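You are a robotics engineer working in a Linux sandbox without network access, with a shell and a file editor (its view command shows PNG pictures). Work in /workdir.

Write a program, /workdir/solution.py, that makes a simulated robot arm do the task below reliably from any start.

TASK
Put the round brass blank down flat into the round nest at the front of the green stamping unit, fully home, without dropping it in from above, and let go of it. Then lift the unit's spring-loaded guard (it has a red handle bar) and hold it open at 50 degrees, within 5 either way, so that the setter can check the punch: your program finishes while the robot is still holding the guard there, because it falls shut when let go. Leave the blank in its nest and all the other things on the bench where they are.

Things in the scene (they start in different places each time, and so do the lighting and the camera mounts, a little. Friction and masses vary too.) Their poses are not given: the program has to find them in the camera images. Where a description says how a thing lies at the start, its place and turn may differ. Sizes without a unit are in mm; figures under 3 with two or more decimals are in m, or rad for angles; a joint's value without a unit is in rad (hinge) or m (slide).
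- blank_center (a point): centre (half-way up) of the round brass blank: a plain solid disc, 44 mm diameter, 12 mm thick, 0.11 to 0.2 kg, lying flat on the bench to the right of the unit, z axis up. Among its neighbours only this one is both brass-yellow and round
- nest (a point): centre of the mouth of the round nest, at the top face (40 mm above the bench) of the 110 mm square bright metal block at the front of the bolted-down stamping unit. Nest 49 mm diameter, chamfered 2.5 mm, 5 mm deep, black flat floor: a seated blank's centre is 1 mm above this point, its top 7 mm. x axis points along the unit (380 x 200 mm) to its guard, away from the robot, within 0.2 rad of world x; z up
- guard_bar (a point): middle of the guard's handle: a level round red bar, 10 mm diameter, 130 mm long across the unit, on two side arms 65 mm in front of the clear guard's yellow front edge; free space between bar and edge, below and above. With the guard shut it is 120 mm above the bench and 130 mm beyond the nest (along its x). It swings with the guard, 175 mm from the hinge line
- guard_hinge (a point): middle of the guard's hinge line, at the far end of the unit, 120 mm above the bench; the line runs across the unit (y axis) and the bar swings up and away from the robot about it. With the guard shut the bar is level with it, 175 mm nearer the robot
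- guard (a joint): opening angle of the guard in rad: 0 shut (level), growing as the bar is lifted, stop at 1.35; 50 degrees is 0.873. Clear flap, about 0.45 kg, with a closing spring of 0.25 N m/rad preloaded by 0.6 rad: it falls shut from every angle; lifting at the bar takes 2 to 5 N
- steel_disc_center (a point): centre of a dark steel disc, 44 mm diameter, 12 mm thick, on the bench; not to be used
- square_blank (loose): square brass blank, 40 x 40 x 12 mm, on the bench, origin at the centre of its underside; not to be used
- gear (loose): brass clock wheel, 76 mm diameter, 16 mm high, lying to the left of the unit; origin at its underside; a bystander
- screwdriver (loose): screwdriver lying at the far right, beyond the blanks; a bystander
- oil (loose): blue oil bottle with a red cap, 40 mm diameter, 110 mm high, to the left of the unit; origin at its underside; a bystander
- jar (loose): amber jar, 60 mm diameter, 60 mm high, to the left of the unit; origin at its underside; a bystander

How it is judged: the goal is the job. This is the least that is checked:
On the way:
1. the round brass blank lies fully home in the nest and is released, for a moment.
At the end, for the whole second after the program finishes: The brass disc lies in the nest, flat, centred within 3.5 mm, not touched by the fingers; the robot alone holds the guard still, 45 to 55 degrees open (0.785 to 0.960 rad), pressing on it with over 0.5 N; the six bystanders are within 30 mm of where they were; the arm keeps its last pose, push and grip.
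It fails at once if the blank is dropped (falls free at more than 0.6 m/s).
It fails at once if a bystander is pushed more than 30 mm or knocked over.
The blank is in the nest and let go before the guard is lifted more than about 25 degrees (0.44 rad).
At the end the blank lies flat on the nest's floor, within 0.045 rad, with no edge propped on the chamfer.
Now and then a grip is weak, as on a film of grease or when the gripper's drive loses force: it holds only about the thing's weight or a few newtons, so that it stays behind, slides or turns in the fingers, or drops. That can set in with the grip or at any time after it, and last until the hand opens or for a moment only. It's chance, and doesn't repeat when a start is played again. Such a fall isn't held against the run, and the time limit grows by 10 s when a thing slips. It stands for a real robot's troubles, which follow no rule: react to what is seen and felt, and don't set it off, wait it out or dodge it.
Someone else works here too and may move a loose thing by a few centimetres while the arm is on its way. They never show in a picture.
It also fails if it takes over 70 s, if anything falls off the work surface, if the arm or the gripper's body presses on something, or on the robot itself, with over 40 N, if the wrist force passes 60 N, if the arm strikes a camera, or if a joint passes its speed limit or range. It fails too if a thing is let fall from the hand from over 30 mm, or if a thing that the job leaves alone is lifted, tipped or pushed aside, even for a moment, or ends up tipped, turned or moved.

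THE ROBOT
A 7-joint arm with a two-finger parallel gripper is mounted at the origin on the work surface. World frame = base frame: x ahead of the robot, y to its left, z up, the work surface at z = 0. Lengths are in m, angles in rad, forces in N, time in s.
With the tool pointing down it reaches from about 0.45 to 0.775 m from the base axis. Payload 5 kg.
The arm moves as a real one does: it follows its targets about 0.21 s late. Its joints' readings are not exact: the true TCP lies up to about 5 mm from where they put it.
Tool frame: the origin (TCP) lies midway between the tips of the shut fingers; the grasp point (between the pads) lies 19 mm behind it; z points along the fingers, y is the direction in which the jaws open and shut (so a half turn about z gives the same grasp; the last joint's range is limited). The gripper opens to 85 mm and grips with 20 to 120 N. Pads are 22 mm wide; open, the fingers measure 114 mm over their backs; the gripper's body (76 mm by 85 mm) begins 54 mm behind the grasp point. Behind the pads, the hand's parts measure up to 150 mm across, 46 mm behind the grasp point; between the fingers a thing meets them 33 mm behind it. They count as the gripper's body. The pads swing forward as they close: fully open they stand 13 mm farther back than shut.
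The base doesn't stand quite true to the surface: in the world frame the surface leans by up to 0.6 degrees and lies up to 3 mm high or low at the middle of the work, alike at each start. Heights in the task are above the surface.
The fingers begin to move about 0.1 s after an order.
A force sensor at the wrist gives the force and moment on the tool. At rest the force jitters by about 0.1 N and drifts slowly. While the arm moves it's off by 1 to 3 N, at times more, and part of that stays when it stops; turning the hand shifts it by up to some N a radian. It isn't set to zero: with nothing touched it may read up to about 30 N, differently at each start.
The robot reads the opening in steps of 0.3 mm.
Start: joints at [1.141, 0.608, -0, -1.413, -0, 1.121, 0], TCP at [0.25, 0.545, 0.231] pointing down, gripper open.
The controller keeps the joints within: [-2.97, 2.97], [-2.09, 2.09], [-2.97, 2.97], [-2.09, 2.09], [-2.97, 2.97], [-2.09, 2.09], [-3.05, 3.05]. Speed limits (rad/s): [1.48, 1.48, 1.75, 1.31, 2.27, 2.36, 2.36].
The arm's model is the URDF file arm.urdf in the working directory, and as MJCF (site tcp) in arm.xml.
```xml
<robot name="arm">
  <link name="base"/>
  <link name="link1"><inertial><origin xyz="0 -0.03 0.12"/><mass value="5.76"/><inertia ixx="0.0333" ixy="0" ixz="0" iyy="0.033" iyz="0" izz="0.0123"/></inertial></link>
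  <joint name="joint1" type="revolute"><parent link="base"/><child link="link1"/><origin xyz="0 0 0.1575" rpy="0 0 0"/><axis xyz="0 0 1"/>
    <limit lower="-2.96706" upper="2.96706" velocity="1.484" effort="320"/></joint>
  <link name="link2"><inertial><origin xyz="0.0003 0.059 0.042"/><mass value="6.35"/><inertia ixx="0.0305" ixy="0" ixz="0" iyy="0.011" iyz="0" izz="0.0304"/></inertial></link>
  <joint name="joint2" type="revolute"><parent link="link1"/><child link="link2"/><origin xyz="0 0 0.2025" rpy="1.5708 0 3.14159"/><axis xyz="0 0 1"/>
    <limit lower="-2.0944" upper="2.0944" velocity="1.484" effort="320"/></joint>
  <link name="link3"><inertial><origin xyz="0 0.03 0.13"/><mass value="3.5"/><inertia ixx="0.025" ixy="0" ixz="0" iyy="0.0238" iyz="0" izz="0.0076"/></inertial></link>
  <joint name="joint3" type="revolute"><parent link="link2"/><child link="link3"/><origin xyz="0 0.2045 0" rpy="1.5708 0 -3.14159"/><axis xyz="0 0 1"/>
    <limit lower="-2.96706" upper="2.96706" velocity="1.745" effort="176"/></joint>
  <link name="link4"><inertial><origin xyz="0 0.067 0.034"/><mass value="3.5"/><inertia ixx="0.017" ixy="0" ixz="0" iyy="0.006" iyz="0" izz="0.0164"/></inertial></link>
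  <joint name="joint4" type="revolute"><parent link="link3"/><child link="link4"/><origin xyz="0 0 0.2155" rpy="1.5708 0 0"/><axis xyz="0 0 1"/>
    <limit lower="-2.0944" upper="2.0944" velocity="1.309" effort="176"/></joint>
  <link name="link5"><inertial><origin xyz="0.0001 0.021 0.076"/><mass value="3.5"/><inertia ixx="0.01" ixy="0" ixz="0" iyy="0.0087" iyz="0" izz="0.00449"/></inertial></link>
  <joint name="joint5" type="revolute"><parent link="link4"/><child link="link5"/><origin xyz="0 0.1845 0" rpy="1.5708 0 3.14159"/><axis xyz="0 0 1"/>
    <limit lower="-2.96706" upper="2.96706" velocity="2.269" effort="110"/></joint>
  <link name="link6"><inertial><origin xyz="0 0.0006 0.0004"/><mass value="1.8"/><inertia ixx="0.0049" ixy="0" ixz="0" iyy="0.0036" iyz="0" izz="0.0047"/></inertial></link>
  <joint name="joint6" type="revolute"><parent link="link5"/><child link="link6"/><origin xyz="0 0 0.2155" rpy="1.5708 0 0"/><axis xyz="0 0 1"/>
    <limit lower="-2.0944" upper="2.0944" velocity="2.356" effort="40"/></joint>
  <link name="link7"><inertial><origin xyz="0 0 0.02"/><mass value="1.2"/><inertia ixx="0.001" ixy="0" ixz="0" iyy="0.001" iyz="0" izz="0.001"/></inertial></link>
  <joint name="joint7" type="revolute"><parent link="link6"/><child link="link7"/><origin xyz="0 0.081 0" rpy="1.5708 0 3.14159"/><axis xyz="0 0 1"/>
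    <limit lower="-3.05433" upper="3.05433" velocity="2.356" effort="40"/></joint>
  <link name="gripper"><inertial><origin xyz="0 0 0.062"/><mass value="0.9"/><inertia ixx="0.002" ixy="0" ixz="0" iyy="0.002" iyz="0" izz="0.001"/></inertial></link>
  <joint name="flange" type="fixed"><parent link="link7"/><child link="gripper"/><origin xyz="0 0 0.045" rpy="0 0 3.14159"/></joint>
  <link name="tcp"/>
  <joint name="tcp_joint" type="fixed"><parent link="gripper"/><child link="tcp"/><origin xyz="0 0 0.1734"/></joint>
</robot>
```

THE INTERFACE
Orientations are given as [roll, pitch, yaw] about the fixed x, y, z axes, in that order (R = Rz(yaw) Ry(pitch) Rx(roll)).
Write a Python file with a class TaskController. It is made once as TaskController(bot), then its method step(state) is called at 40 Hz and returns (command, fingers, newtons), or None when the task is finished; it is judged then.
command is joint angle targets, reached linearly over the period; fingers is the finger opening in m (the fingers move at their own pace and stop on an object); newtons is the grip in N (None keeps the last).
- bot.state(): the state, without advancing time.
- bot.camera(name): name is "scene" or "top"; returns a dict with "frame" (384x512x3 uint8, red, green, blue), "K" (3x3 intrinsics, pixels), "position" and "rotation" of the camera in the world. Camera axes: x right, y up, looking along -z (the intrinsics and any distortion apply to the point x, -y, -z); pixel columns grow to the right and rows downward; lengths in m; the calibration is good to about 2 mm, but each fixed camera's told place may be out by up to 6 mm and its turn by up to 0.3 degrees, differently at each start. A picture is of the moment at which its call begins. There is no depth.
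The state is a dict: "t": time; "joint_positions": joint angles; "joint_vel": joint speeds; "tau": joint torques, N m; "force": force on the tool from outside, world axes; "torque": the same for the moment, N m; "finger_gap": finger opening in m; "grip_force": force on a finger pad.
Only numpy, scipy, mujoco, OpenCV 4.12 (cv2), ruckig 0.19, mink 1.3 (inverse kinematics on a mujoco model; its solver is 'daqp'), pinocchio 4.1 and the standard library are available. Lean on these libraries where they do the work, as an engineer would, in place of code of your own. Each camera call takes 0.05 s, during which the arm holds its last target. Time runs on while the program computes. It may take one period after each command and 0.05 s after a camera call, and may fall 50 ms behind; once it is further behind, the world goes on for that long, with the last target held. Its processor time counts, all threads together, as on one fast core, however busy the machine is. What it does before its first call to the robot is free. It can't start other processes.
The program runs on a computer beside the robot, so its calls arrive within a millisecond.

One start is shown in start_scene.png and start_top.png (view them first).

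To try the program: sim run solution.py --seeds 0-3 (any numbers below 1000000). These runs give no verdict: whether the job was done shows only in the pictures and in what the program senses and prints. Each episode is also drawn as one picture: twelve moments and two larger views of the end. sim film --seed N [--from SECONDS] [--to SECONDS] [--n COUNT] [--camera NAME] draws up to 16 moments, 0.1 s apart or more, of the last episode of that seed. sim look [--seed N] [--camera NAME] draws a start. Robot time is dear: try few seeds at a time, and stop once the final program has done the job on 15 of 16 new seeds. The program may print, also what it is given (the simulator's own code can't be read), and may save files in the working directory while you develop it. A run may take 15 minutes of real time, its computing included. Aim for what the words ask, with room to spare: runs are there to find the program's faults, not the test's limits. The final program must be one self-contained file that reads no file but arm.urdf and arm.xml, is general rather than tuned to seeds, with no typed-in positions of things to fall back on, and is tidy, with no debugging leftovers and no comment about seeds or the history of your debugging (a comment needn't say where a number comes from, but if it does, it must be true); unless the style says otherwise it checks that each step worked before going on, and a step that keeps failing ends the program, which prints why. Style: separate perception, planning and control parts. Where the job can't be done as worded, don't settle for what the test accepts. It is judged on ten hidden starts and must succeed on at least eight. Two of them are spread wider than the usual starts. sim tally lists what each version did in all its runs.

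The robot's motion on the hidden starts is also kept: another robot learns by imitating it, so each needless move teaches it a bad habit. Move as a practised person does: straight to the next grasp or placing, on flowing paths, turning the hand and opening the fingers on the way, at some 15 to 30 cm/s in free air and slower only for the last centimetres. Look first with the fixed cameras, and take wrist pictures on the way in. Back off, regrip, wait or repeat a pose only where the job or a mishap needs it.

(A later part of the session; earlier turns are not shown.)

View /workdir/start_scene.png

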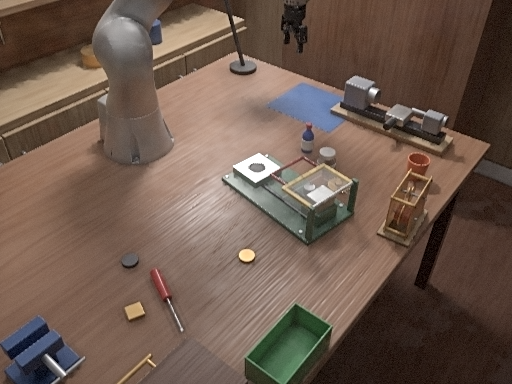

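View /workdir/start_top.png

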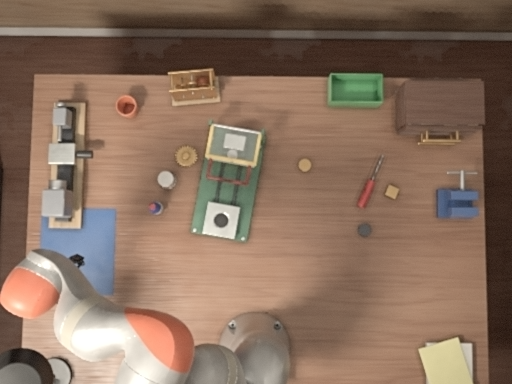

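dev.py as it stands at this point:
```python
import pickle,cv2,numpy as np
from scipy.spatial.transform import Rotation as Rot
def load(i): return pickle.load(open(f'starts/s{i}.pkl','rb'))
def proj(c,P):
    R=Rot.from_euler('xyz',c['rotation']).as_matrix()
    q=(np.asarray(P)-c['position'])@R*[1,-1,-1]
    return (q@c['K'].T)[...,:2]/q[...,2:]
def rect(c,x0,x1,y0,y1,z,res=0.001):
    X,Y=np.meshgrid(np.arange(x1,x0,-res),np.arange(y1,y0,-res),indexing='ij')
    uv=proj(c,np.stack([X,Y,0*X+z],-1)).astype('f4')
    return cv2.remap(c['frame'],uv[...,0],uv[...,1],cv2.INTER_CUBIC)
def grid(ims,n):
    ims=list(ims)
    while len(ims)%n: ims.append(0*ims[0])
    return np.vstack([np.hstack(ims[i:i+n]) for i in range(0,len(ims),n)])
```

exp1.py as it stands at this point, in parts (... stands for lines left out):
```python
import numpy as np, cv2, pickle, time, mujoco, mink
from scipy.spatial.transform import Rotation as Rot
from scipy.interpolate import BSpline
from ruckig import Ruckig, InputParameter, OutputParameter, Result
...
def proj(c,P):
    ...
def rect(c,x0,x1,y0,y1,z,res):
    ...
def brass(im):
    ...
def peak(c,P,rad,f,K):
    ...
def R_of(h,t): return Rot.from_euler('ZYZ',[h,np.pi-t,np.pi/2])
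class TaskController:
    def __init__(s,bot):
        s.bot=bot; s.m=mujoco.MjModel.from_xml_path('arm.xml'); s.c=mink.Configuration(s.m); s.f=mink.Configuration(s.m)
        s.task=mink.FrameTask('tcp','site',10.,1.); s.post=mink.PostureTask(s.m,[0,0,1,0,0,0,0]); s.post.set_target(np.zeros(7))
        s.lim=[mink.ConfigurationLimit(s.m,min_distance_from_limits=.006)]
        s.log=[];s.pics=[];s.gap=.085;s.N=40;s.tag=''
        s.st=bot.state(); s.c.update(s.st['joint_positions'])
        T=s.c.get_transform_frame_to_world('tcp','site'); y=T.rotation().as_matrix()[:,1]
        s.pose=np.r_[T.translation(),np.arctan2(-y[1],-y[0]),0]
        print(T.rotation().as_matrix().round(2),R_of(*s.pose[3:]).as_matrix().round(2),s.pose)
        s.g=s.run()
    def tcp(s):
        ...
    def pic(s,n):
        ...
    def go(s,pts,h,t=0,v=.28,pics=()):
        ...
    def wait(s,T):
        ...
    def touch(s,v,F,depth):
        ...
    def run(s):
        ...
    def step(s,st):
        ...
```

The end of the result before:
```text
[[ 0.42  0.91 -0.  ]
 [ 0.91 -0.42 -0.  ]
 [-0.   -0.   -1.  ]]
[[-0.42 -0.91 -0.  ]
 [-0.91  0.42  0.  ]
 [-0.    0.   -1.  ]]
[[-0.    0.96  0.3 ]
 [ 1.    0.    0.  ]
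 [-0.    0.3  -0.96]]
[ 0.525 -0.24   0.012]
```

```bash
cd /workdir; sed -i 's/np.arctan2(-y\[1\],-y\[0\])/np.arctan2(y[1],y[0])/; s/h-.8,.35,/h-.8,-.35,/' exp1.py; sim run exp1.py --seeds 0; cp data/exp.pkl data/exp0.pkl; ls pics
```

```text
seed 0: ran (18.35 s)
  peaks (forces smoothed over 0.04 s; joint_speed as a share of its limit): {'wrist_N': 42.38, 'joint_speed': 0.79}
  printed:
    [[ 0.42  0.91 -0.  ]
     [ 0.91 -0.42  0.  ]
     [ 0.   -0.   -1.  ]] [[ 0.42  0.91  0.  ]
     [ 0.91 -0.42 -0.  ]
     [-0.    0.   -1.  ]] [ 0.25000628  0.54542131  0.23132075 -0.42979777  0.        ]
    [0.459 0.09  0.04 ] [0.456 0.096 0.04 ] [ 0.525 -0.24   0.012] [ 0.521 -0.235  0.008]
    bench touch [ 0.52300302 -0.2374996  -0.00587091] [ 0.523      -0.2375     -0.0083     -2.28638132  0.        ] 7.25
    nest touch [0.45748084 0.09299891 0.03969066] [ 0.4575      0.093       0.03722909 -2.45638132  0.        ] 13.875
seed 0 drawn, picture: /workdir/pics/film_27_0.png
1 run
film_27_0.png
```

View /workdir/pics/film_27_0.png

```bash
cd /workdir; python -c "import matplotlib" ; cat > an1.py <<'E'
from dev import *
import mujoco,mink
log,pics=pickle.load(open('data/exp0.pkl','rb'))
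np.set_printoptions(precision=2,suppress=True,linewidth=200)
f0=log[0]['force']
for i,l in enumerate(log):
    if (l['tag']=='bench' and l['t']>6.9) or (l['tag']=='nest' and l['t']>13.4) or l['tag'] in('close','open') or i%8==0:
        print(l['tag'],'%.3f'%l['t'],l['pose'][:3]*1000,l['tcp']*1000,l['force']-f0,l['torque']-log[0]['torque'],'%.1f %.1f'%(l['finger_gap']*1000,l['grip_force']))
m=mujoco.MjModel.from_xml_path('arm.xml');c=mink.Configuration(m)
ims=[]
for n,tag,st,cam in pics:
    c.update(st['joint_positions']);p=c.get_transform_frame_to_world('tcp','site').translation()
    u,v=proj(cam,p);fr=cv2.copyMakeBorder(cam['frame'],50,50,50,50,0);U,V=int(u)+50,int(v)+50
    im=cv2.resize(fr[V-40:V+24,U-32:U+32,::-1],None,fx=5,fy=5,interpolation=cv2.INTER_NEAREST)
    cv2.circle(im,(int((u%1+32.5)*5),int((v%1+40.5)*5)),3,(0,255,0),-1);cv2.putText(im,tag,(5,15),0,.6,(255,255,255));ims.append(im)
cv2.imwrite('/tmp/n.png',grid(ims,6))
E
python an1.py
```

View /tmp/n.png

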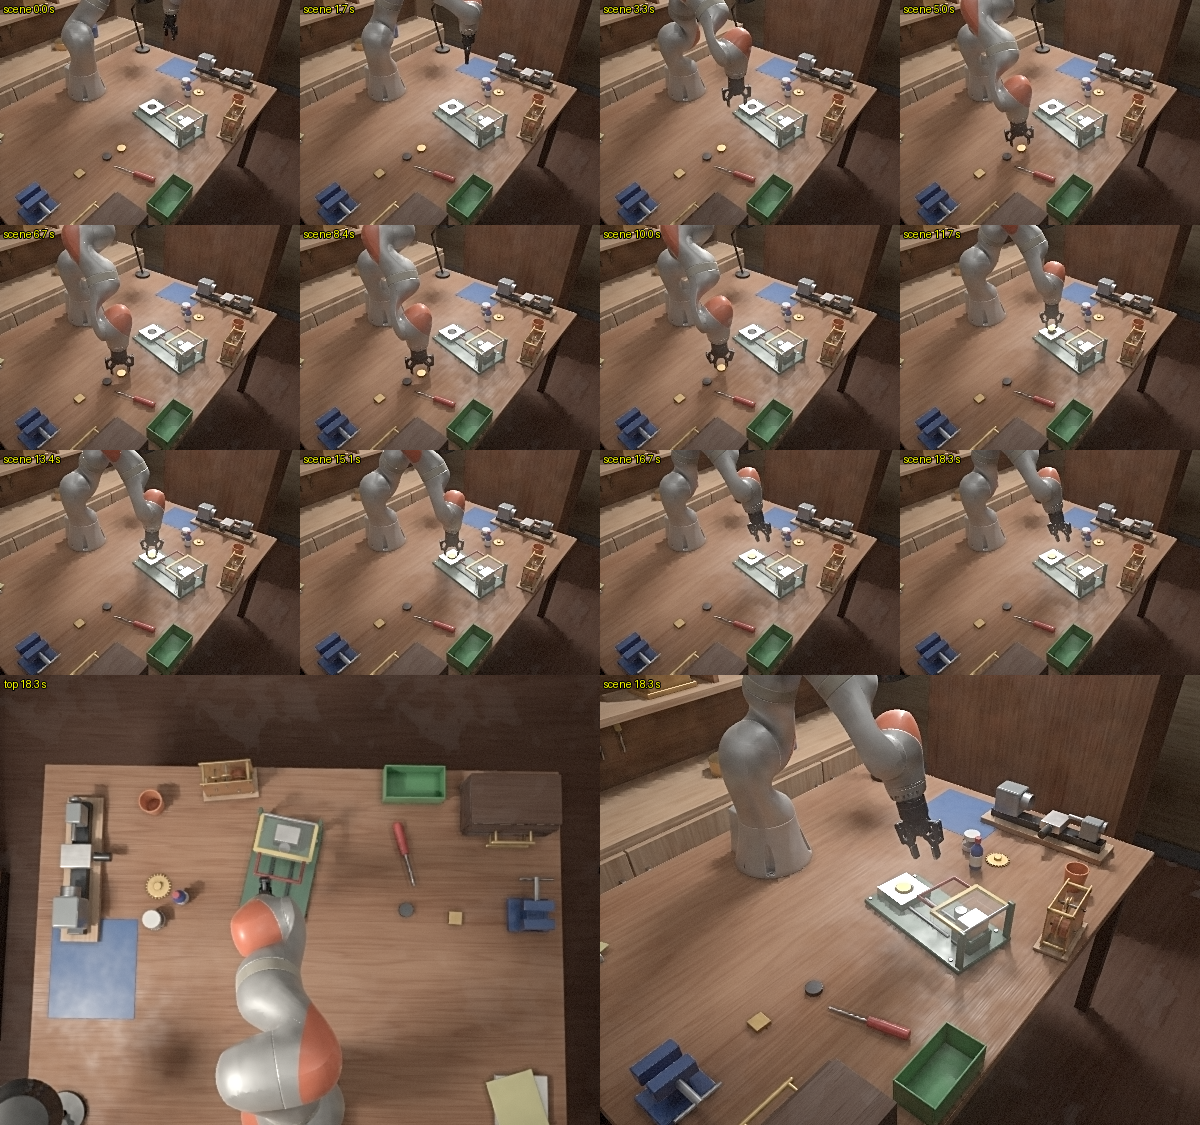

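```text
go 0.000 [250.01 545.41 231.32] [250.01 545.42 231.32] [0. 0. 0.] [0. 0. 0.] 85.3 0.0
go 0.300 [254.28 539.49 231.13] [250.19 545.17 231.31] [-0.37  0.27  0.06] [0.01 0.01 0.01] 73.3 0.0
go 0.500 [271.68 515.07 230.29] [254.86 538.66 231.07] [-0.8   1.01  0.11] [ 0.05  0.04 -0.01] 69.8 0.0
go 0.700 [300.85 472.83 228.74] [271.11 516.32 230.33] [-1.6   1.02  0.01] [0.05 0.04 0.01] 69.8 0.0
go 0.900 [331.67 426.12 226.84] [298.34 477.82 228.96] [-0.76 -0.2  -0.36] [ 0.02  0.02 -0.  ] 69.8 0.0
go 1.100 [361.3  378.64 224.71] [328.6  432.55 227.15] [ 0.28  0.13 -0.39] [-0.    0.01  0.01] 69.8 0.0
go 1.350 [389.53 330.35 222.31] [365.37 373.62 224.47] [ 1.04 -0.76 -1.66] [-0.11 -0.06  0.  ] 69.8 0.0
go 1.550 [416.12 281.14 219.6 ] [388.24 333.93 222.48] [0.18 1.1  0.2 ] [-0.    0.03  0.01] 69.8 0.0
go 1.750 [440.72 230.93 216.53] [413.59 287.57 219.92] [ 0.85  0.72 -0.47] [-0.04  0.03  0.01] 69.8 0.0
go 1.950 [462.9  179.63 213.04] [438.22 237.98 216.91] [ 2.64 -0.49 -0.62] [-0.05  0.02  0.02] 69.8 0.0
go 2.200 [482.07 127.18 209.03] [463.62 179.11 212.93] [-0.08 -0.81  0.17] [-0.03  0.06  0.03] 69.8 0.0
go 2.400 [497.43  73.54 204.43] [480.53 133.14 209.42] [ 1.43 -1.01 -0.83] [-0.05  0.05  0.04] 69.8 0.0
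go 2.600 [507.9   18.81 199.09] [495.94  80.87 204.98] [ 1.09 -2.31 -0.25] [-0.07  0.05  0.05] 69.8 0.0
go 2.800 [512.44 -36.61 192.71] [506.91  26.44 199.75] [ 2.59 -1.73 -1.3 ] [-0.07  0.07  0.05] 69.8 0.0
go 3.050 [515.32 -91.44 181.84] [512.76 -33.42 192.72] [ 1.18 -2.35  1.21] [-0.04  0.08  0.06] 69.8 0.0
go 3.300 [ 518.09 -144.11  163.25] [516.52 -96.57 179.35] [ 1.45 -4.86 -0.83] [-0.18  0.1   0.06] 69.8 0.0
go 3.500 [ 520.56 -191.04  133.16] [ 518.77 -139.24  163.95] [ 1.8  -1.63 -0.13] [-0.05  0.1   0.06] 69.8 0.0
go 3.750 [ 522.31 -224.31   88.97] [ 521.26 -189.38  131.93] [ 1.13 -2.29  0.68] [-0.07  0.11  0.07] 69.8 0.0
go 4.000 [ 522.93 -236.16   46.98] [ 522.76 -222.11   88.58] [ 0.36 -2.28  0.26] [-0.09  0.11  0.08] 69.8 0.0
go 4.250 [ 523.   -237.49   26.93] [ 523.05 -234.77   49.03] [ 1.4  -3.33  0.09] [-0.09  0.09  0.07] 69.8 0.0
bench 4.500 [ 523.  -237.5   24.4] [ 522.95 -237.17   29.06] [ 1.35 -2.4  -0.7 ] [-0.08  0.11  0.07] 69.8 0.0
bench 4.700 [ 523.  -237.5   22. ] [ 522.99 -237.45   24.94] [ 0.95 -2.47  0.08] [-0.06  0.11  0.07] 69.8 0.0
bench 4.900 [ 523.  -237.5   19.6] [ 523.   -237.49   22.36] [ 1.28 -2.42 -0.03] [-0.07  0.11  0.07] 69.8 0.0
bench 5.100 [ 523.  -237.5   17.2] [ 523.   -237.5    19.93] [ 0.88 -2.39 -0.3 ] [-0.08  0.11  0.07] 69.8 0.0
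bench 5.300 [ 523.  -237.5   14.8] [ 523.   -237.5    17.53] [ 1.33 -2.47 -0.11] [-0.07  0.11  0.07] 69.8 0.0
bench 5.500 [ 523.  -237.5   12.4] [ 523.   -237.5    15.13] [ 0.91 -2.59 -0.12] [-0.07  0.1   0.07] 69.8 0.0
bench 5.700 [ 523.  -237.5   10. ] [ 523.   -237.5    12.73] [ 1.06 -2.46  0.04] [-0.09  0.11  0.07] 69.8 0.0
bench 5.900 [ 523.  -237.5    7.6] [ 523.   -237.5    10.33] [ 1.27 -2.63  0.23] [-0.08  0.11  0.07] 69.8 0.0
bench 6.100 [ 523.  -237.5    5.2] [ 523.   -237.5     7.93] [ 1.31 -1.98  0.07] [-0.07  0.11  0.06] 69.8 0.0
bench 6.300 [ 523.  -237.5    2.8] [ 523.   -237.5     5.53] [ 1.01 -2.54 -0.05] [-0.07  0.11  0.07] 69.8 0.0
bench 6.500 [ 523.  -237.5    0.4] [ 523.   -237.5     3.13] [ 1.02 -2.26  0.02] [-0.07  0.1   0.08] 69.8 0.0
bench 6.700 [ 523.  -237.5   -2. ] [ 523.01 -237.5     0.73] [ 1.52 -2.23  0.18] [-0.07  0.11  0.06] 69.8 0.0
bench 6.900 [ 523.  -237.5   -4.4] [ 523.   -237.5    -1.67] [ 0.84 -2.31  0.51] [-0.07  0.11  0.07] 69.8 0.0
bench 6.925 [ 523.  -237.5   -4.7] [ 523.   -237.5    -1.97] [ 0.85 -1.98  0.22] [-0.07  0.11  0.07] 69.8 0.0
bench 6.950 [ 523.  -237.5   -5. ] [ 523.   -237.5    -2.27] [ 0.96 -2.16  0.29] [-0.07  0.11  0.07] 69.8 0.0
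bench 6.975 [ 523.  -237.5   -5.3] [ 523.   -237.5    -2.57] [ 1.08 -2.19  0.19] [-0.07  0.11  0.08] 69.8 0.0
bench 7.000 [ 523.  -237.5   -5.6] [ 523.   -237.5    -2.87] [ 1.03 -2.03  0.07] [-0.06  0.11  0.07] 69.8 0.0
bench 7.025 [ 523.  -237.5   -5.9] [ 523.   -237.5    -3.17] [ 1.14 -2.38 -0.03] [-0.07  0.11  0.07] 69.8 0.0
bench 7.050 [ 523.  -237.5   -6.2] [ 523.   -237.5    -3.47] [ 1.12 -2.55  0.14] [-0.07  0.11  0.07] 69.8 0.0
bench 7.075 [ 523.  -237.5   -6.5] [ 523.   -237.5    -3.77] [ 1.07 -2.28  0.08] [-0.08  0.11  0.07] 69.8 0.0
bench 7.100 [ 523.  -237.5   -6.8] [ 523.   -237.5    -4.08] [ 1.1  -2.05  0.22] [-0.07  0.11  0.07] 69.8 0.0
bench 7.125 [ 523.  -237.5   -7.1] [ 523.   -237.5    -4.38] [ 0.89 -2.27  0.27] [-0.06  0.11  0.07] 69.8 0.0
bench 7.150 [ 523.  -237.5   -7.4] [ 523.   -237.5    -4.67] [ 1.09 -2.08  0.28] [-0.07  0.11  0.07] 69.8 0.0
bench 7.175 [ 523.  -237.5   -7.7] [ 523.01 -237.5    -4.97] [ 0.92 -2.01  0.06] [-0.06  0.11  0.07] 69.8 0.0
bench 7.200 [ 523.  -237.5   -8. ] [ 523.   -237.5    -5.27] [ 1.06 -2.1   0.03] [-0.06  0.11  0.07] 69.8 0.0
bench 7.225 [ 523.  -237.5   -8.3] [ 523.   -237.5    -5.57] [ 1.16 -2.11  0.02] [-0.07  0.11  0.07] 69.8 0.0
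bench 7.250 [ 523.   -237.5    -5.87] [ 523.   -237.5    -5.87] [ 0.71 -2.07  3.53] [-0.28  0.29  0.06] 70.2 2.4
bench 7.275 [ 523.   -237.5    -5.87] [ 523.01 -237.53   -6.08] [-3.18  0.39 23.3 ] [-0.02  1.43  0.01] 70.2 11.9
bench 7.300 [ 523.   -237.5    -5.87] [ 523.02 -237.54   -6.16] [-5.94  1.7  33.93] [ 0.25  2.05 -0.  ] 70.2 17.1
bench 7.325 [ 523.   -237.5    -5.87] [ 523.04 -237.54   -6.16] [-6.63  1.98 34.81] [ 0.32  2.22 -0.01] 70.2 17.5
bench 7.350 [ 523.   -237.5    -5.87] [ 523.04 -237.54   -6.12] [-5.77  1.66 29.52] [ 0.23  2.03 -0.  ] 70.2 14.7
bench 7.375 [ 523.   -237.5    -5.87] [ 523.03 -237.54   -6.07] [-4.65  1.   24.35] [0.14 1.81 0.  ] 70.2 12.2
bench 7.400 [ 523.   -237.5    -5.87] [ 523.   -237.53   -6.05] [-4.08  0.53 20.4 ] [ 0.05  1.62 -0.02] 70.2 10.2
bench 7.425 [ 523.   -237.5    -5.87] [ 523.   -237.53   -6.01] [-3.24  0.18 16.73] [-0.01  1.41 -0.07] 70.2 8.5
bench 7.450 [ 523.   -237.5    -5.87] [ 523.01 -237.53   -5.98] [-2.32 -0.14 14.11] [-0.03  1.23 -0.09] 70.2 7.0
bench 7.475 [ 523.   -237.5    -5.87] [ 523.   -237.53   -5.96] [-1.85 -0.34 11.74] [-0.01  1.07 -0.07] 70.2 6.0
bench 7.500 [ 523.   -237.5    -5.87] [ 523.   -237.51   -5.93] [-1.39 -0.8   9.98] [-0.02  0.92 -0.05] 70.2 5.0
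bench 7.525 [ 523.   -237.5    -5.87] [ 523.   -237.51   -5.92] [-1.02 -0.87  8.33] [-0.03  0.8  -0.04] 70.2 4.2
bench 7.550 [ 523.   -237.5    -5.87] [ 522.99 -237.51   -5.9 ] [-0.74 -1.03  7.27] [-0.03  0.7  -0.02] 70.2 3.6
bench 7.575 [ 523.   -237.5    -5.87] [ 522.99 -237.5    -5.89] [-0.42 -1.12  6.03] [-0.03  0.62 -0.01] 70.2 3.1
bench 7.600 [ 523.   -237.5    -5.87] [ 522.99 -237.5    -5.88] [-0.29 -1.37  5.32] [-0.03  0.55  0.  ] 70.2 2.7
bench 7.625 [ 523.   -237.5    -5.87] [ 522.99 -237.5    -5.87] [-0.13 -1.37  4.42] [-0.04  0.5   0.  ] 70.2 2.3
bench 7.650 [ 523.   -237.5    -5.87] [ 522.99 -237.49   -5.86] [ 0.07 -1.61  4.13] [-0.03  0.47  0.02] 70.2 2.1
bench 7.675 [ 523.   -237.5    -5.87] [ 522.98 -237.49   -5.86] [ 0.14 -1.57  3.7 ] [-0.04  0.43  0.02] 70.2 1.9
bench 7.700 [ 523.   -237.5    -5.87] [ 522.98 -237.49   -5.85] [ 0.22 -1.69  3.4 ] [-0.03  0.41  0.02] 70.2 1.7
bench 7.725 [ 523.   -237.5    -5.87] [ 522.98 -237.49   -5.85] [ 0.2  -1.77  3.1 ] [-0.04  0.39  0.02] 70.2 1.6
bench 7.750 [ 523.   -237.5    -5.87] [ 522.98 -237.49   -5.85] [ 0.3  -1.69  2.78] [-0.03  0.37  0.02] 70.2 1.5
bench 7.775 [ 523.   -237.5    -5.87] [ 522.98 -237.49   -5.84] [ 0.43 -1.7   2.7 ] [-0.05  0.35  0.03] 70.2 1.4
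bench 7.800 [ 523.   -237.5    -5.87] [ 522.98 -237.49   -5.85] [ 0.6  -1.65  2.55] [-0.05  0.33  0.03] 70.2 1.3
rise 7.950 [ 523.  -237.5   -5.2] [ 522.98 -237.49   -5.83] [ 0.67 -1.77  2.13] [-0.05  0.32  0.04] 70.2 1.1
rise 8.150 [ 523.   -237.5     3.39] [ 522.95 -237.47   -4.45] [ 1.   -2.34 -0.48] [-0.07  0.11  0.08] 69.8 0.0
close 8.350 [ 523.   -237.5     6.13] [ 523.02 -237.51    2.05] [ 0.76 -2.96  0.74] [-0.08  0.11  0.07] 69.8 0.0
close 8.375 [ 523.   -237.5     6.13] [ 523.04 -237.52    2.77] [ 1.09 -2.83  0.1 ] [-0.08  0.11  0.07] 69.8 0.0
close 8.400 [ 523.   -237.5     6.13] [ 523.04 -237.52    3.38] [ 1.09 -2.61  0.56] [-0.08  0.1   0.06] 69.8 0.0
close 8.425 [ 523.   -237.5     6.13] [ 523.05 -237.52    3.91] [ 1.08 -2.54  0.42] [-0.07  0.1   0.07] 69.8 0.0
close 8.450 [ 523.   -237.5     6.13] [ 523.05 -237.53    4.34] [ 0.88 -2.37  0.5 ] [-0.07  0.12  0.07] 69.8 0.0
close 8.475 [ 523.   -237.5     6.13] [ 523.05 -237.52    4.69] [ 1.05 -2.53  0.21] [-0.08  0.11  0.07] 67.4 0.0
close 8.500 [ 523.   -237.5     6.13] [ 523.04 -237.52    4.98] [ 1.33 -2.3   0.02] [-0.07  0.1   0.07] 64.3 0.0
close 8.525 [ 523.   -237.5     6.13] [ 523.04 -237.52    5.21] [ 1.06 -2.2  -0.04] [-0.07  0.1   0.06] 60.5 0.0
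close 8.550 [ 523.   -237.5     6.13] [ 523.03 -237.52    5.4 ] [ 1.14 -2.4  -0.02] [-0.08  0.1   0.08] 57.1 0.0
close 8.575 [ 523.   -237.5     6.13] [ 523.03 -237.52    5.55] [ 1.22 -2.48 -0.15] [-0.08  0.11  0.08] 53.3 0.0
close 8.600 [ 523.   -237.5     6.13] [ 523.02 -237.52    5.66] [ 1.27 -1.71  0.87] [ 0.29 -0.17  0.08] 49.5 1.3
close 8.625 [ 523.   -237.5     6.13] [ 523.07 -237.48    5.78] [ 1.23 -2.74 -0.31] [-0.09  0.1   0.08] 45.8 0.0
close 8.650 [ 523.   -237.5     6.13] [ 523.04 -237.5     5.86] [-1.93 -0.19 23.39] [0.31 0.63 0.07] 42.0 31.5
close 8.675 [ 523.   -237.5     6.13] [ 523.12 -237.54    6.1 ] [-1.05 -1.24 10.36] [0.1  0.47 0.06] 41.6 38.9
close 8.700 [ 523.   -237.5     6.13] [ 523.13 -237.54    6.17] [-0.01 -1.61  7.17] [0.03 0.36 0.07] 41.6 39.4
close 8.725 [ 523.   -237.5     6.13] [ 523.12 -237.54    6.19] [ 0.38 -1.71  6.16] [0.01 0.31 0.06] 41.6 39.6
close 8.750 [ 523.   -237.5     6.13] [ 523.11 -237.54    6.2 ] [ 0.43 -1.84  5.43] [-0.01  0.26  0.08] 41.6 39.6
close 8.775 [ 523.   -237.5     6.13] [ 523.12 -237.54    6.21] [ 0.9  -1.96  4.98] [-0.03  0.23  0.07] 41.6 39.7
close 8.800 [ 523.   -237.5     6.13] [ 523.11 -237.54    6.21] [ 0.8  -2.    4.72] [-0.04  0.21  0.06] 41.6 39.8
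close 8.825 [ 523.   -237.5     6.13] [ 523.11 -237.53    6.22] [ 0.79 -2.03  4.33] [-0.05  0.19  0.07] 41.6 39.8
close 8.850 [ 523.   -237.5     6.13] [ 523.11 -237.54    6.22] [ 0.96 -2.03  4.09] [-0.06  0.18  0.07] 41.6 39.8
close 8.875 [ 523.   -237.5     6.13] [ 523.11 -237.53    6.22] [ 0.96 -2.21  3.82] [-0.06  0.17  0.07] 41.6 39.8
close 8.900 [ 523.   -237.5     6.13] [ 523.11 -237.54    6.23] [ 0.89 -2.09  3.74] [-0.06  0.16  0.07] 41.6 39.9
close 8.925 [ 523.   -237.5     6.13] [ 523.11 -237.54    6.23] [ 1.03 -2.16  3.84] [-0.06  0.14  0.07] 41.6 39.9
close 8.950 [ 523.   -237.5     6.13] [ 523.11 -237.54    6.23] [ 0.95 -2.02  3.7 ] [-0.07  0.15  0.08] 41.6 39.9
close 8.975 [ 523.   -237.5     6.13] [ 523.11 -237.54    6.23] [ 1.16 -2.35  3.51] [-0.07  0.14  0.08] 41.6 39.9
close 9.000 [ 523.   -237.5     6.13] [ 523.1  -237.54    6.23] [ 1.09 -2.13  3.5 ] [-0.07  0.13  0.07] 41.6 39.9
close 9.025 [ 523.   -237.5     6.13] [ 523.11 -237.53    6.23] [ 1.17 -2.16  3.49] [-0.07  0.13  0.07] 41.6 39.9
close 9.050 [ 523.   -237.5     6.13] [ 523.11 -237.54    6.23] [ 1.14 -2.25  3.36] [-0.08  0.13  0.07] 41.6 39.9
close 9.075 [ 523.   -237.5     6.13] [ 523.1  -237.53    6.23] [ 1.19 -2.16  3.47] [-0.07  0.13  0.07] 41.6 39.9
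close 9.100 [ 523.   -237.5     6.13] [ 523.1  -237.54    6.23] [ 1.14 -1.97  3.41] [-0.08  0.13  0.07] 41.6 39.9
close 9.125 [ 523.   -237.5     6.13] [ 523.11 -237.53    6.24] [ 1.16 -2.04  3.48] [-0.08  0.12  0.07] 41.6 39.9
close 9.150 [ 523.   -237.5     6.13] [ 523.11 -237.53    6.23] [ 1.17 -2.23  3.35] [-0.07  0.12  0.07] 41.6 39.9
close 9.175 [ 523.   -237.5     6.13] [ 523.11 -237.54    6.23] [ 1.12 -2.22  3.46] [-0.08  0.12  0.07] 41.6 39.9
close 9.200 [ 523.   -237.5     6.13] [ 523.1  -237.54    6.23] [ 1.16 -2.17  3.27] [-0.09  0.12  0.07] 41.6 39.9
close 9.225 [ 523.   -237.5     6.13] [ 523.1  -237.54    6.23] [ 1.14 -2.31  3.27] [-0.08  0.12  0.06] 41.6 39.9
close 9.250 [ 523.   -237.5     6.13] [ 523.1  -237.54    6.23] [ 1.11 -2.15  3.42] [-0.08  0.12  0.07] 41.6 39.9
close 9.275 [ 523.   -237.5     6.13] [ 523.11 -237.53    6.24] [ 1.18 -2.04  3.41] [-0.07  0.13  0.08] 41.6 39.9
close 9.300 [ 523.   -237.5     6.13] [ 523.11 -237.53    6.24] [ 1.21 -2.22  3.33] [-0.08  0.12  0.07] 41.6 39.9
close 9.325 [ 523.   -237.5     6.13] [ 523.11 -237.54    6.23] [ 1.14 -2.14  3.3 ] [-0.08  0.13  0.06] 41.6 39.9
carry 9.350 [ 523.   -237.5     6.14] [ 523.11 -237.53    6.24] [ 1.25 -2.25  3.26] [-0.08  0.12  0.07] 41.6 39.9
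carry 9.600 [ 522.96 -237.17   13.43] [ 523.   -237.49    6.45] [ 1.31 -2.53 -1.85] [-0.07  0.12  0.06] 41.6 40.6
carry 9.800 [ 521.62 -227.51   41.44] [ 522.74 -236.69   14.36] [ 1.2  -2.74 -2.68] [-0.1   0.09  0.06] 41.6 40.6
carry 10.050 [ 515.8  -185.2    68.01] [ 521.32 -224.77   41.43] [ 1.18 -3.33 -2.38] [-0.19  0.1   0.07] 41.6 40.6
carry 10.250 [ 508.02 -130.28   75.03] [ 517.02 -188.37   63.33] [-0.23 -2.83 -0.75] [-0.14  0.1   0.07] 41.6 40.6
carry 10.500 [498.34 -75.25  78.72] [ 509.   -132.55   74.05] [ 1.55 -3.81 -0.59] [-0.12  0.11  0.07] 41.6 40.6
carry 10.750 [486.53 -20.58  81.41] [497.87 -69.07  78.83] [ 0.68 -1.37 -0.56] [0.09 0.14 0.07] 41.6 40.6
carry 11.000 [472.86  33.62  82.53] [485.38 -13.12  81.53] [ 1.05 -0.76 -2.16] [0.08 0.14 0.07] 41.6 40.6
carry 11.250 [461.44  77.78  75.13] [472.22  38.84  81.35] [ 0.86 -1.45 -1.13] [-0.01  0.14  0.08] 41.6 40.6
carry 11.500 [457.57  92.74  59.26] [462.19  76.65  73.32] [ 0.89 -2.15 -2.47] [-0.01  0.13  0.08] 41.6 40.6
hover 11.700 [457.5   93.    56.13] [458.44  89.59  61.95] [ 0.72 -2.53 -2.06] [-0.03  0.13  0.07] 41.6 40.6
hover 11.900 [457.5   93.    56.13] [457.58  92.44  57.14] [ 1.39 -2.72 -1.95] [-0.05  0.12  0.08] 41.6 40.6
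hover 12.100 [457.5   93.    56.13] [457.47  92.91  56.26] [ 1.19 -2.77 -1.96] [-0.07  0.12  0.07] 41.6 40.6
nest 12.400 [457.5   93.    54.63] [457.46  92.98  56.06] [ 1.06 -2.59 -1.58] [-0.06  0.12  0.07] 41.6 40.6
nest 12.600 [457.5   93.    52.23] [457.46  92.99  54.7 ] [ 1.51 -2.41 -1.49] [-0.06  0.12  0.08] 41.6 40.6
nest 12.800 [457.5   93.    49.83] [457.45  92.99  52.48] [ 1.12 -2.31 -1.52] [-0.06  0.12  0.08] 41.6 40.6
nest 13.000 [457.5   93.    47.43] [457.45  92.99  50.11] [ 1.28 -2.9  -1.51] [-0.06  0.12  0.08] 41.6 40.6
nest 13.200 [457.5   93.    45.03] [457.46  92.99  47.72] [ 1.13 -2.57 -1.3 ] [-0.07  0.12  0.07] 41.6 40.6
nest 13.400 [457.5   93.    42.63] [457.45  92.99  45.32] [ 0.92 -2.68 -1.63] [-0.06  0.12  0.07] 41.6 40.6
nest 13.425 [457.5   93.    42.33] [457.46  92.99  45.02] [ 0.93 -2.44 -1.37] [-0.06  0.13  0.08] 41.6 40.6
nest 13.450 [457.5   93.    42.03] [457.46  92.99  44.72] [ 0.67 -2.32 -1.19] [-0.06  0.13  0.08] 41.6 40.6
nest 13.475 [457.5   93.    41.73] [457.45  92.99  44.42] [ 0.56 -2.58 -1.44] [-0.06  0.13  0.07] 41.6 40.6
nest 13.500 [457.5   93.    41.43] [457.45  92.99  44.12] [ 0.73 -2.49 -1.67] [-0.07  0.14  0.07] 41.6 40.6
nest 13.525 [457.5   93.    41.13] [457.46  92.99  43.82] [ 0.76 -2.47 -1.57] [-0.07  0.14  0.08] 41.6 40.6
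nest 13.550 [457.5   93.    40.83] [457.46  92.99  43.52] [ 0.78 -2.36 -1.58] [-0.06  0.13  0.08] 41.6 40.6
nest 13.575 [457.5   93.    40.53] [457.46  92.99  43.22] [ 0.93 -2.7  -1.84] [-0.06  0.13  0.08] 41.6 40.6
nest 13.600 [457.5   93.    40.23] [457.46  92.99  42.92] [ 0.8  -2.62 -1.68] [-0.06  0.12  0.08] 41.6 40.6
nest 13.625 [457.5   93.    39.93] [457.45  92.99  42.62] [ 0.73 -2.72 -1.8 ] [-0.08  0.12  0.08] 41.6 40.6
nest 13.650 [457.5   93.    39.63] [457.46  92.99  42.32] [ 0.8  -2.63 -1.82] [-0.06  0.13  0.07] 41.6 40.6
nest 13.675 [457.5   93.    39.33] [457.46  92.99  42.02] [ 1.01 -2.6  -1.48] [-0.06  0.12  0.07] 41.6 40.6
nest 13.700 [457.5   93.    39.03] [457.45  92.99  41.72] [ 1.04 -2.74 -1.67] [-0.07  0.12  0.08] 41.6 40.6
nest 13.725 [457.5   93.    38.73] [457.46  92.99  41.42] [ 0.63 -2.71 -1.69] [-0.07  0.12  0.07] 41.6 40.6
nest 13.750 [457.5   93.    38.43] [457.45  92.99  41.12] [ 0.91 -2.6  -1.56] [-0.06  0.12  0.08] 41.6 40.6
nest 13.775 [457.5   93.    38.13] [457.46  92.99  40.82] [ 1.01 -2.75 -1.38] [-0.06  0.13  0.07] 41.6 40.6
nest 13.800 [457.5   93.    37.83] [457.45  92.99  40.52] [ 0.86 -2.95 -1.46] [-0.07  0.12  0.09] 41.6 40.6
nest 13.825 [457.5   93.    37.53] [457.45  92.99  40.22] [ 0.85 -2.69 -1.61] [-0.06  0.12  0.07] 41.6 40.6
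nest 13.850 [457.5   93.    37.23] [457.45  92.99  39.92] [ 0.87 -2.62 -0.91] [-0.07  0.12  0.08] 41.6 40.7
nest 13.875 [457.5   93.    39.69] [457.48  93.    39.69] [-3.05 -3.13 21.26] [-0.29  0.91  0.06] 41.6 42.7
nest 13.900 [457.5   93.    39.69] [457.51  93.    39.53] [-5.8  -3.75 33.74] [-0.45  1.5   0.05] 41.6 44.0
nest 13.925 [457.5   93.    39.69] [457.54  93.01  39.41] [-8.11 -4.28 45.03] [-0.59  2.01  0.04] 41.6 45.1
nest 13.950 [457.5   93.    39.69] [457.56  93.02  39.36] [-9.25 -4.2  47.44] [-0.66  2.2   0.03] 41.6 45.4
nest 13.975 [457.5   93.    39.69] [457.56  93.01  39.39] [-8.87 -4.22 43.5 ] [-0.62  2.12  0.05] 41.6 45.1
nest 14.000 [457.5   93.    39.69] [457.54  93.01  39.45] [-7.81 -3.98 38.05] [-0.56  1.96  0.05] 41.6 44.6
nest 14.025 [457.5   93.    39.69] [457.52  93.    39.51] [-6.01 -3.85 32.36] [-0.47  1.54  0.05] 41.6 44.0
nest 14.050 [457.5   93.    39.69] [457.58  93.01  39.56] [-5.01 -3.39 27.55] [-0.42  1.34  0.06] 41.6 43.5
nest 14.075 [457.5   93.    39.69] [457.61  93.02  39.62] [-4.   -3.36 23.83] [-0.39  1.18  0.06] 41.6 43.2
nest 14.100 [457.5   93.    39.69] [457.6   93.02  39.65] [-3.63 -3.21 20.96] [-0.33  1.05  0.06] 41.6 42.9
nest 14.125 [457.5   93.    39.69] [457.6   93.01  39.68] [-2.96 -3.15 18.21] [-0.31  0.94  0.06] 41.6 42.6
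nest 14.150 [457.5   93.    39.69] [457.59  93.02  39.71] [-2.49 -2.9  16.3 ] [-0.28  0.84  0.07] 41.6 42.4
nest 14.175 [457.5   93.    39.69] [457.59  93.02  39.73] [-2.09 -2.89 14.54] [-0.27  0.74  0.07] 41.6 42.2
nest 14.200 [457.5   93.    39.69] [457.58  93.02  39.74] [-1.58 -2.89 13.17] [-0.24  0.68  0.07] 41.6 42.1
nest 14.225 [457.5   93.    39.69] [457.57  93.01  39.76] [-1.37 -2.78 11.97] [-0.22  0.62  0.06] 41.6 42.0
nest 14.250 [457.5   93.    39.69] [457.57  93.02  39.77] [-1.24 -2.89 11.24] [-0.21  0.58  0.07] 41.6 41.9
nest 14.275 [457.5   93.    39.69] [457.57  93.01  39.78] [-0.98 -2.89 10.45] [-0.2   0.54  0.08] 41.6 41.8
nest 14.300 [457.5   93.    39.69] [457.56  93.01  39.78] [-0.79 -2.75  9.9 ] [-0.19  0.51  0.07] 41.6 41.8
nest 14.325 [457.5   93.    39.69] [457.57  93.02  39.79] [-0.66 -2.75  9.43] [-0.19  0.49  0.07] 41.6 41.7
nest 14.350 [457.5   93.    39.69] [457.57  93.01  39.8 ] [-0.68 -2.87  9.19] [-0.18  0.46  0.08] 41.6 41.7
nest 14.375 [457.5   93.    39.69] [457.56  93.01  39.8 ] [-0.64 -2.78  8.87] [-0.18  0.45  0.08] 41.6 41.7
nest 14.400 [457.5   93.    39.69] [457.56  93.01  39.8 ] [-0.42 -2.8   8.4 ] [-0.17  0.44  0.07] 41.6 41.6
nest 14.425 [457.5   93.    39.69] [457.56  93.01  39.8 ] [-0.47 -2.76  8.27] [-0.18  0.43  0.08] 41.6 41.6
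open 14.450 [457.5   93.    39.69] [457.56  93.01  39.8 ] [-0.56 -2.83  8.25] [-0.17  0.42  0.07] 41.6 41.6
open 14.525 [457.5   93.    39.69] [457.56  93.01  39.81] [-0.5  -2.79  8.06] [-0.17  0.4   0.06] 41.6 41.6
open 14.550 [457.5   93.    39.69] [457.56  93.01  39.81] [-0.46 -2.72  7.94] [-0.16  0.4   0.07] 41.6 41.6
open 14.575 [457.5   93.    39.69] [457.56  93.01  39.81] [-0.31 -2.76  7.97] [-0.17  0.41  0.06] 41.6 41.6
open 14.600 [457.5   93.    39.69] [457.56  93.01  39.81] [-0.29 -2.57  7.93] [-0.17  0.4   0.07] 41.6 41.6
open 14.625 [457.5   93.    39.69] [457.55  93.01  39.77] [ 0.24 -2.77 -1.07] [-0.07  0.17  0.08] 44.0 0.9
open 14.650 [457.5   93.    39.69] [457.52  93.01  39.73] [ 0.67 -2.62  0.12] [-0.06  0.13  0.08] 47.5 0.0
open 14.675 [457.5   93.    39.69] [457.51  93.    39.71] [ 0.92 -2.52  0.1 ] [-0.07  0.13  0.08] 50.9 0.0
open 14.700 [457.5   93.    39.69] [457.51  93.    39.7 ] [ 0.99 -2.62  0.27] [-0.07  0.13  0.08] 54.7 0.0
open 14.725 [457.5   93.    39.69] [457.5   93.    39.69] [ 0.87 -2.53  0.22] [-0.06  0.13  0.09] 58.5 0.0
open 14.750 [457.5   93.    39.69] [457.51  93.    39.69] [ 0.82 -2.58  0.17] [-0.07  0.12  0.08] 59.9 0.0
open 14.775 [457.5   93.    39.69] [457.5   93.    39.69] [ 1.02 -2.53  0.04] [-0.07  0.12  0.09] 59.9 0.0
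open 14.800 [457.5   93.    39.69] [457.5   93.    39.69] [ 0.87 -2.58 -0.04] [-0.06  0.13  0.08] 59.9 0.0
open 14.825 [457.5   93.    39.69] [457.5   93.    39.69] [ 0.95 -2.44  0.12] [-0.07  0.12  0.08] 59.9 0.0
open 14.850 [457.5   93.    39.69] [457.5   93.    39.69] [ 0.93 -2.65  0.14] [-0.06  0.12  0.07] 59.9 0.0
open 14.875 [457.5   93.    39.69] [457.5   93.    39.69] [ 0.93 -2.46  0.11] [-0.07  0.12  0.08] 59.9 0.0
open 14.900 [457.5   93.    39.69] [457.5   93.    39.69] [ 0.8  -2.58  0.13] [-0.06  0.12  0.08] 59.9 0.0
open 14.925 [457.5   93.    39.69] [457.5   93.    39.69] [ 1.03 -2.54  0.02] [-0.06  0.12  0.08] 59.9 0.0
open 14.950 [457.5   93.    39.69] [457.5   93.    39.69] [ 0.86 -2.52 -0.03] [-0.05  0.12  0.08] 59.9 0.0
open 14.975 [457.5   93.    39.69] [457.5   93.    39.69] [ 0.93 -2.47  0.08] [-0.07  0.13  0.08] 59.9 0.0
open 15.000 [457.5   93.    39.69] [457.5   93.    39.69] [ 0.86 -2.54  0.05] [-0.06  0.12  0.08] 59.9 0.0
open 15.025 [457.5   93.    39.69] [457.5   93.    39.69] [ 0.85 -2.57  0.12] [-0.06  0.12  0.08] 59.9 0.0
open 15.050 [457.5   93.    39.69] [457.5   93.    39.69] [ 0.98 -2.55  0.18] [-0.06  0.13  0.09] 59.9 0.0
up 15.300 [457.56  93.    44.94] [457.49  93.    39.84] [ 0.94 -2.55 -0.19] [-0.07  0.12  0.08] 59.9 0.0
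up 15.500 [459.84  93.    71.82] [457.54  93.    46.12] [ 1.15 -2.78 -0.73] [-0.07  0.14  0.08] 59.9 0.0
up 15.750 [475.05  93.   118.01] [461.72  93.2   76.65] [ 2.34 -3.16 -0.77] [-0.12  0.21  0.09] 59.9 0.0
up 16.000 [507.86  93.   154.31] [477.97  92.46 117.81] [-0.72 -3.54  1.  ] [-0.15  0.51  0.09] 59.9 0.0
up 16.200 [532.17  93.   167.58] [504.07  92.54 147.61] [-0.4  -3.6  -0.19] [-0.08  0.62  0.12] 59.9 0.0
up 16.400 [537.5   93.   169.69] [527.23  93.02 163.89] [ 0.08 -3.76  0.92] [-0.07  0.6   0.12] 59.9 0.0
up 16.600 [537.5   93.   169.69] [535.64  93.01 168.67] [ 0.32 -3.34  0.47] [-0.07  0.64  0.12] 59.9 0.0
up 16.800 [537.5   93.   169.69] [537.21  93.   169.53] [ 0.25 -3.1   0.17] [-0.07  0.66  0.12] 59.9 0.0
Traceback (most recent call last):
  File "<string>", line 1, in <module>
    import matplotlib
ModuleNotFoundError: No module named 'matplotlib'
```

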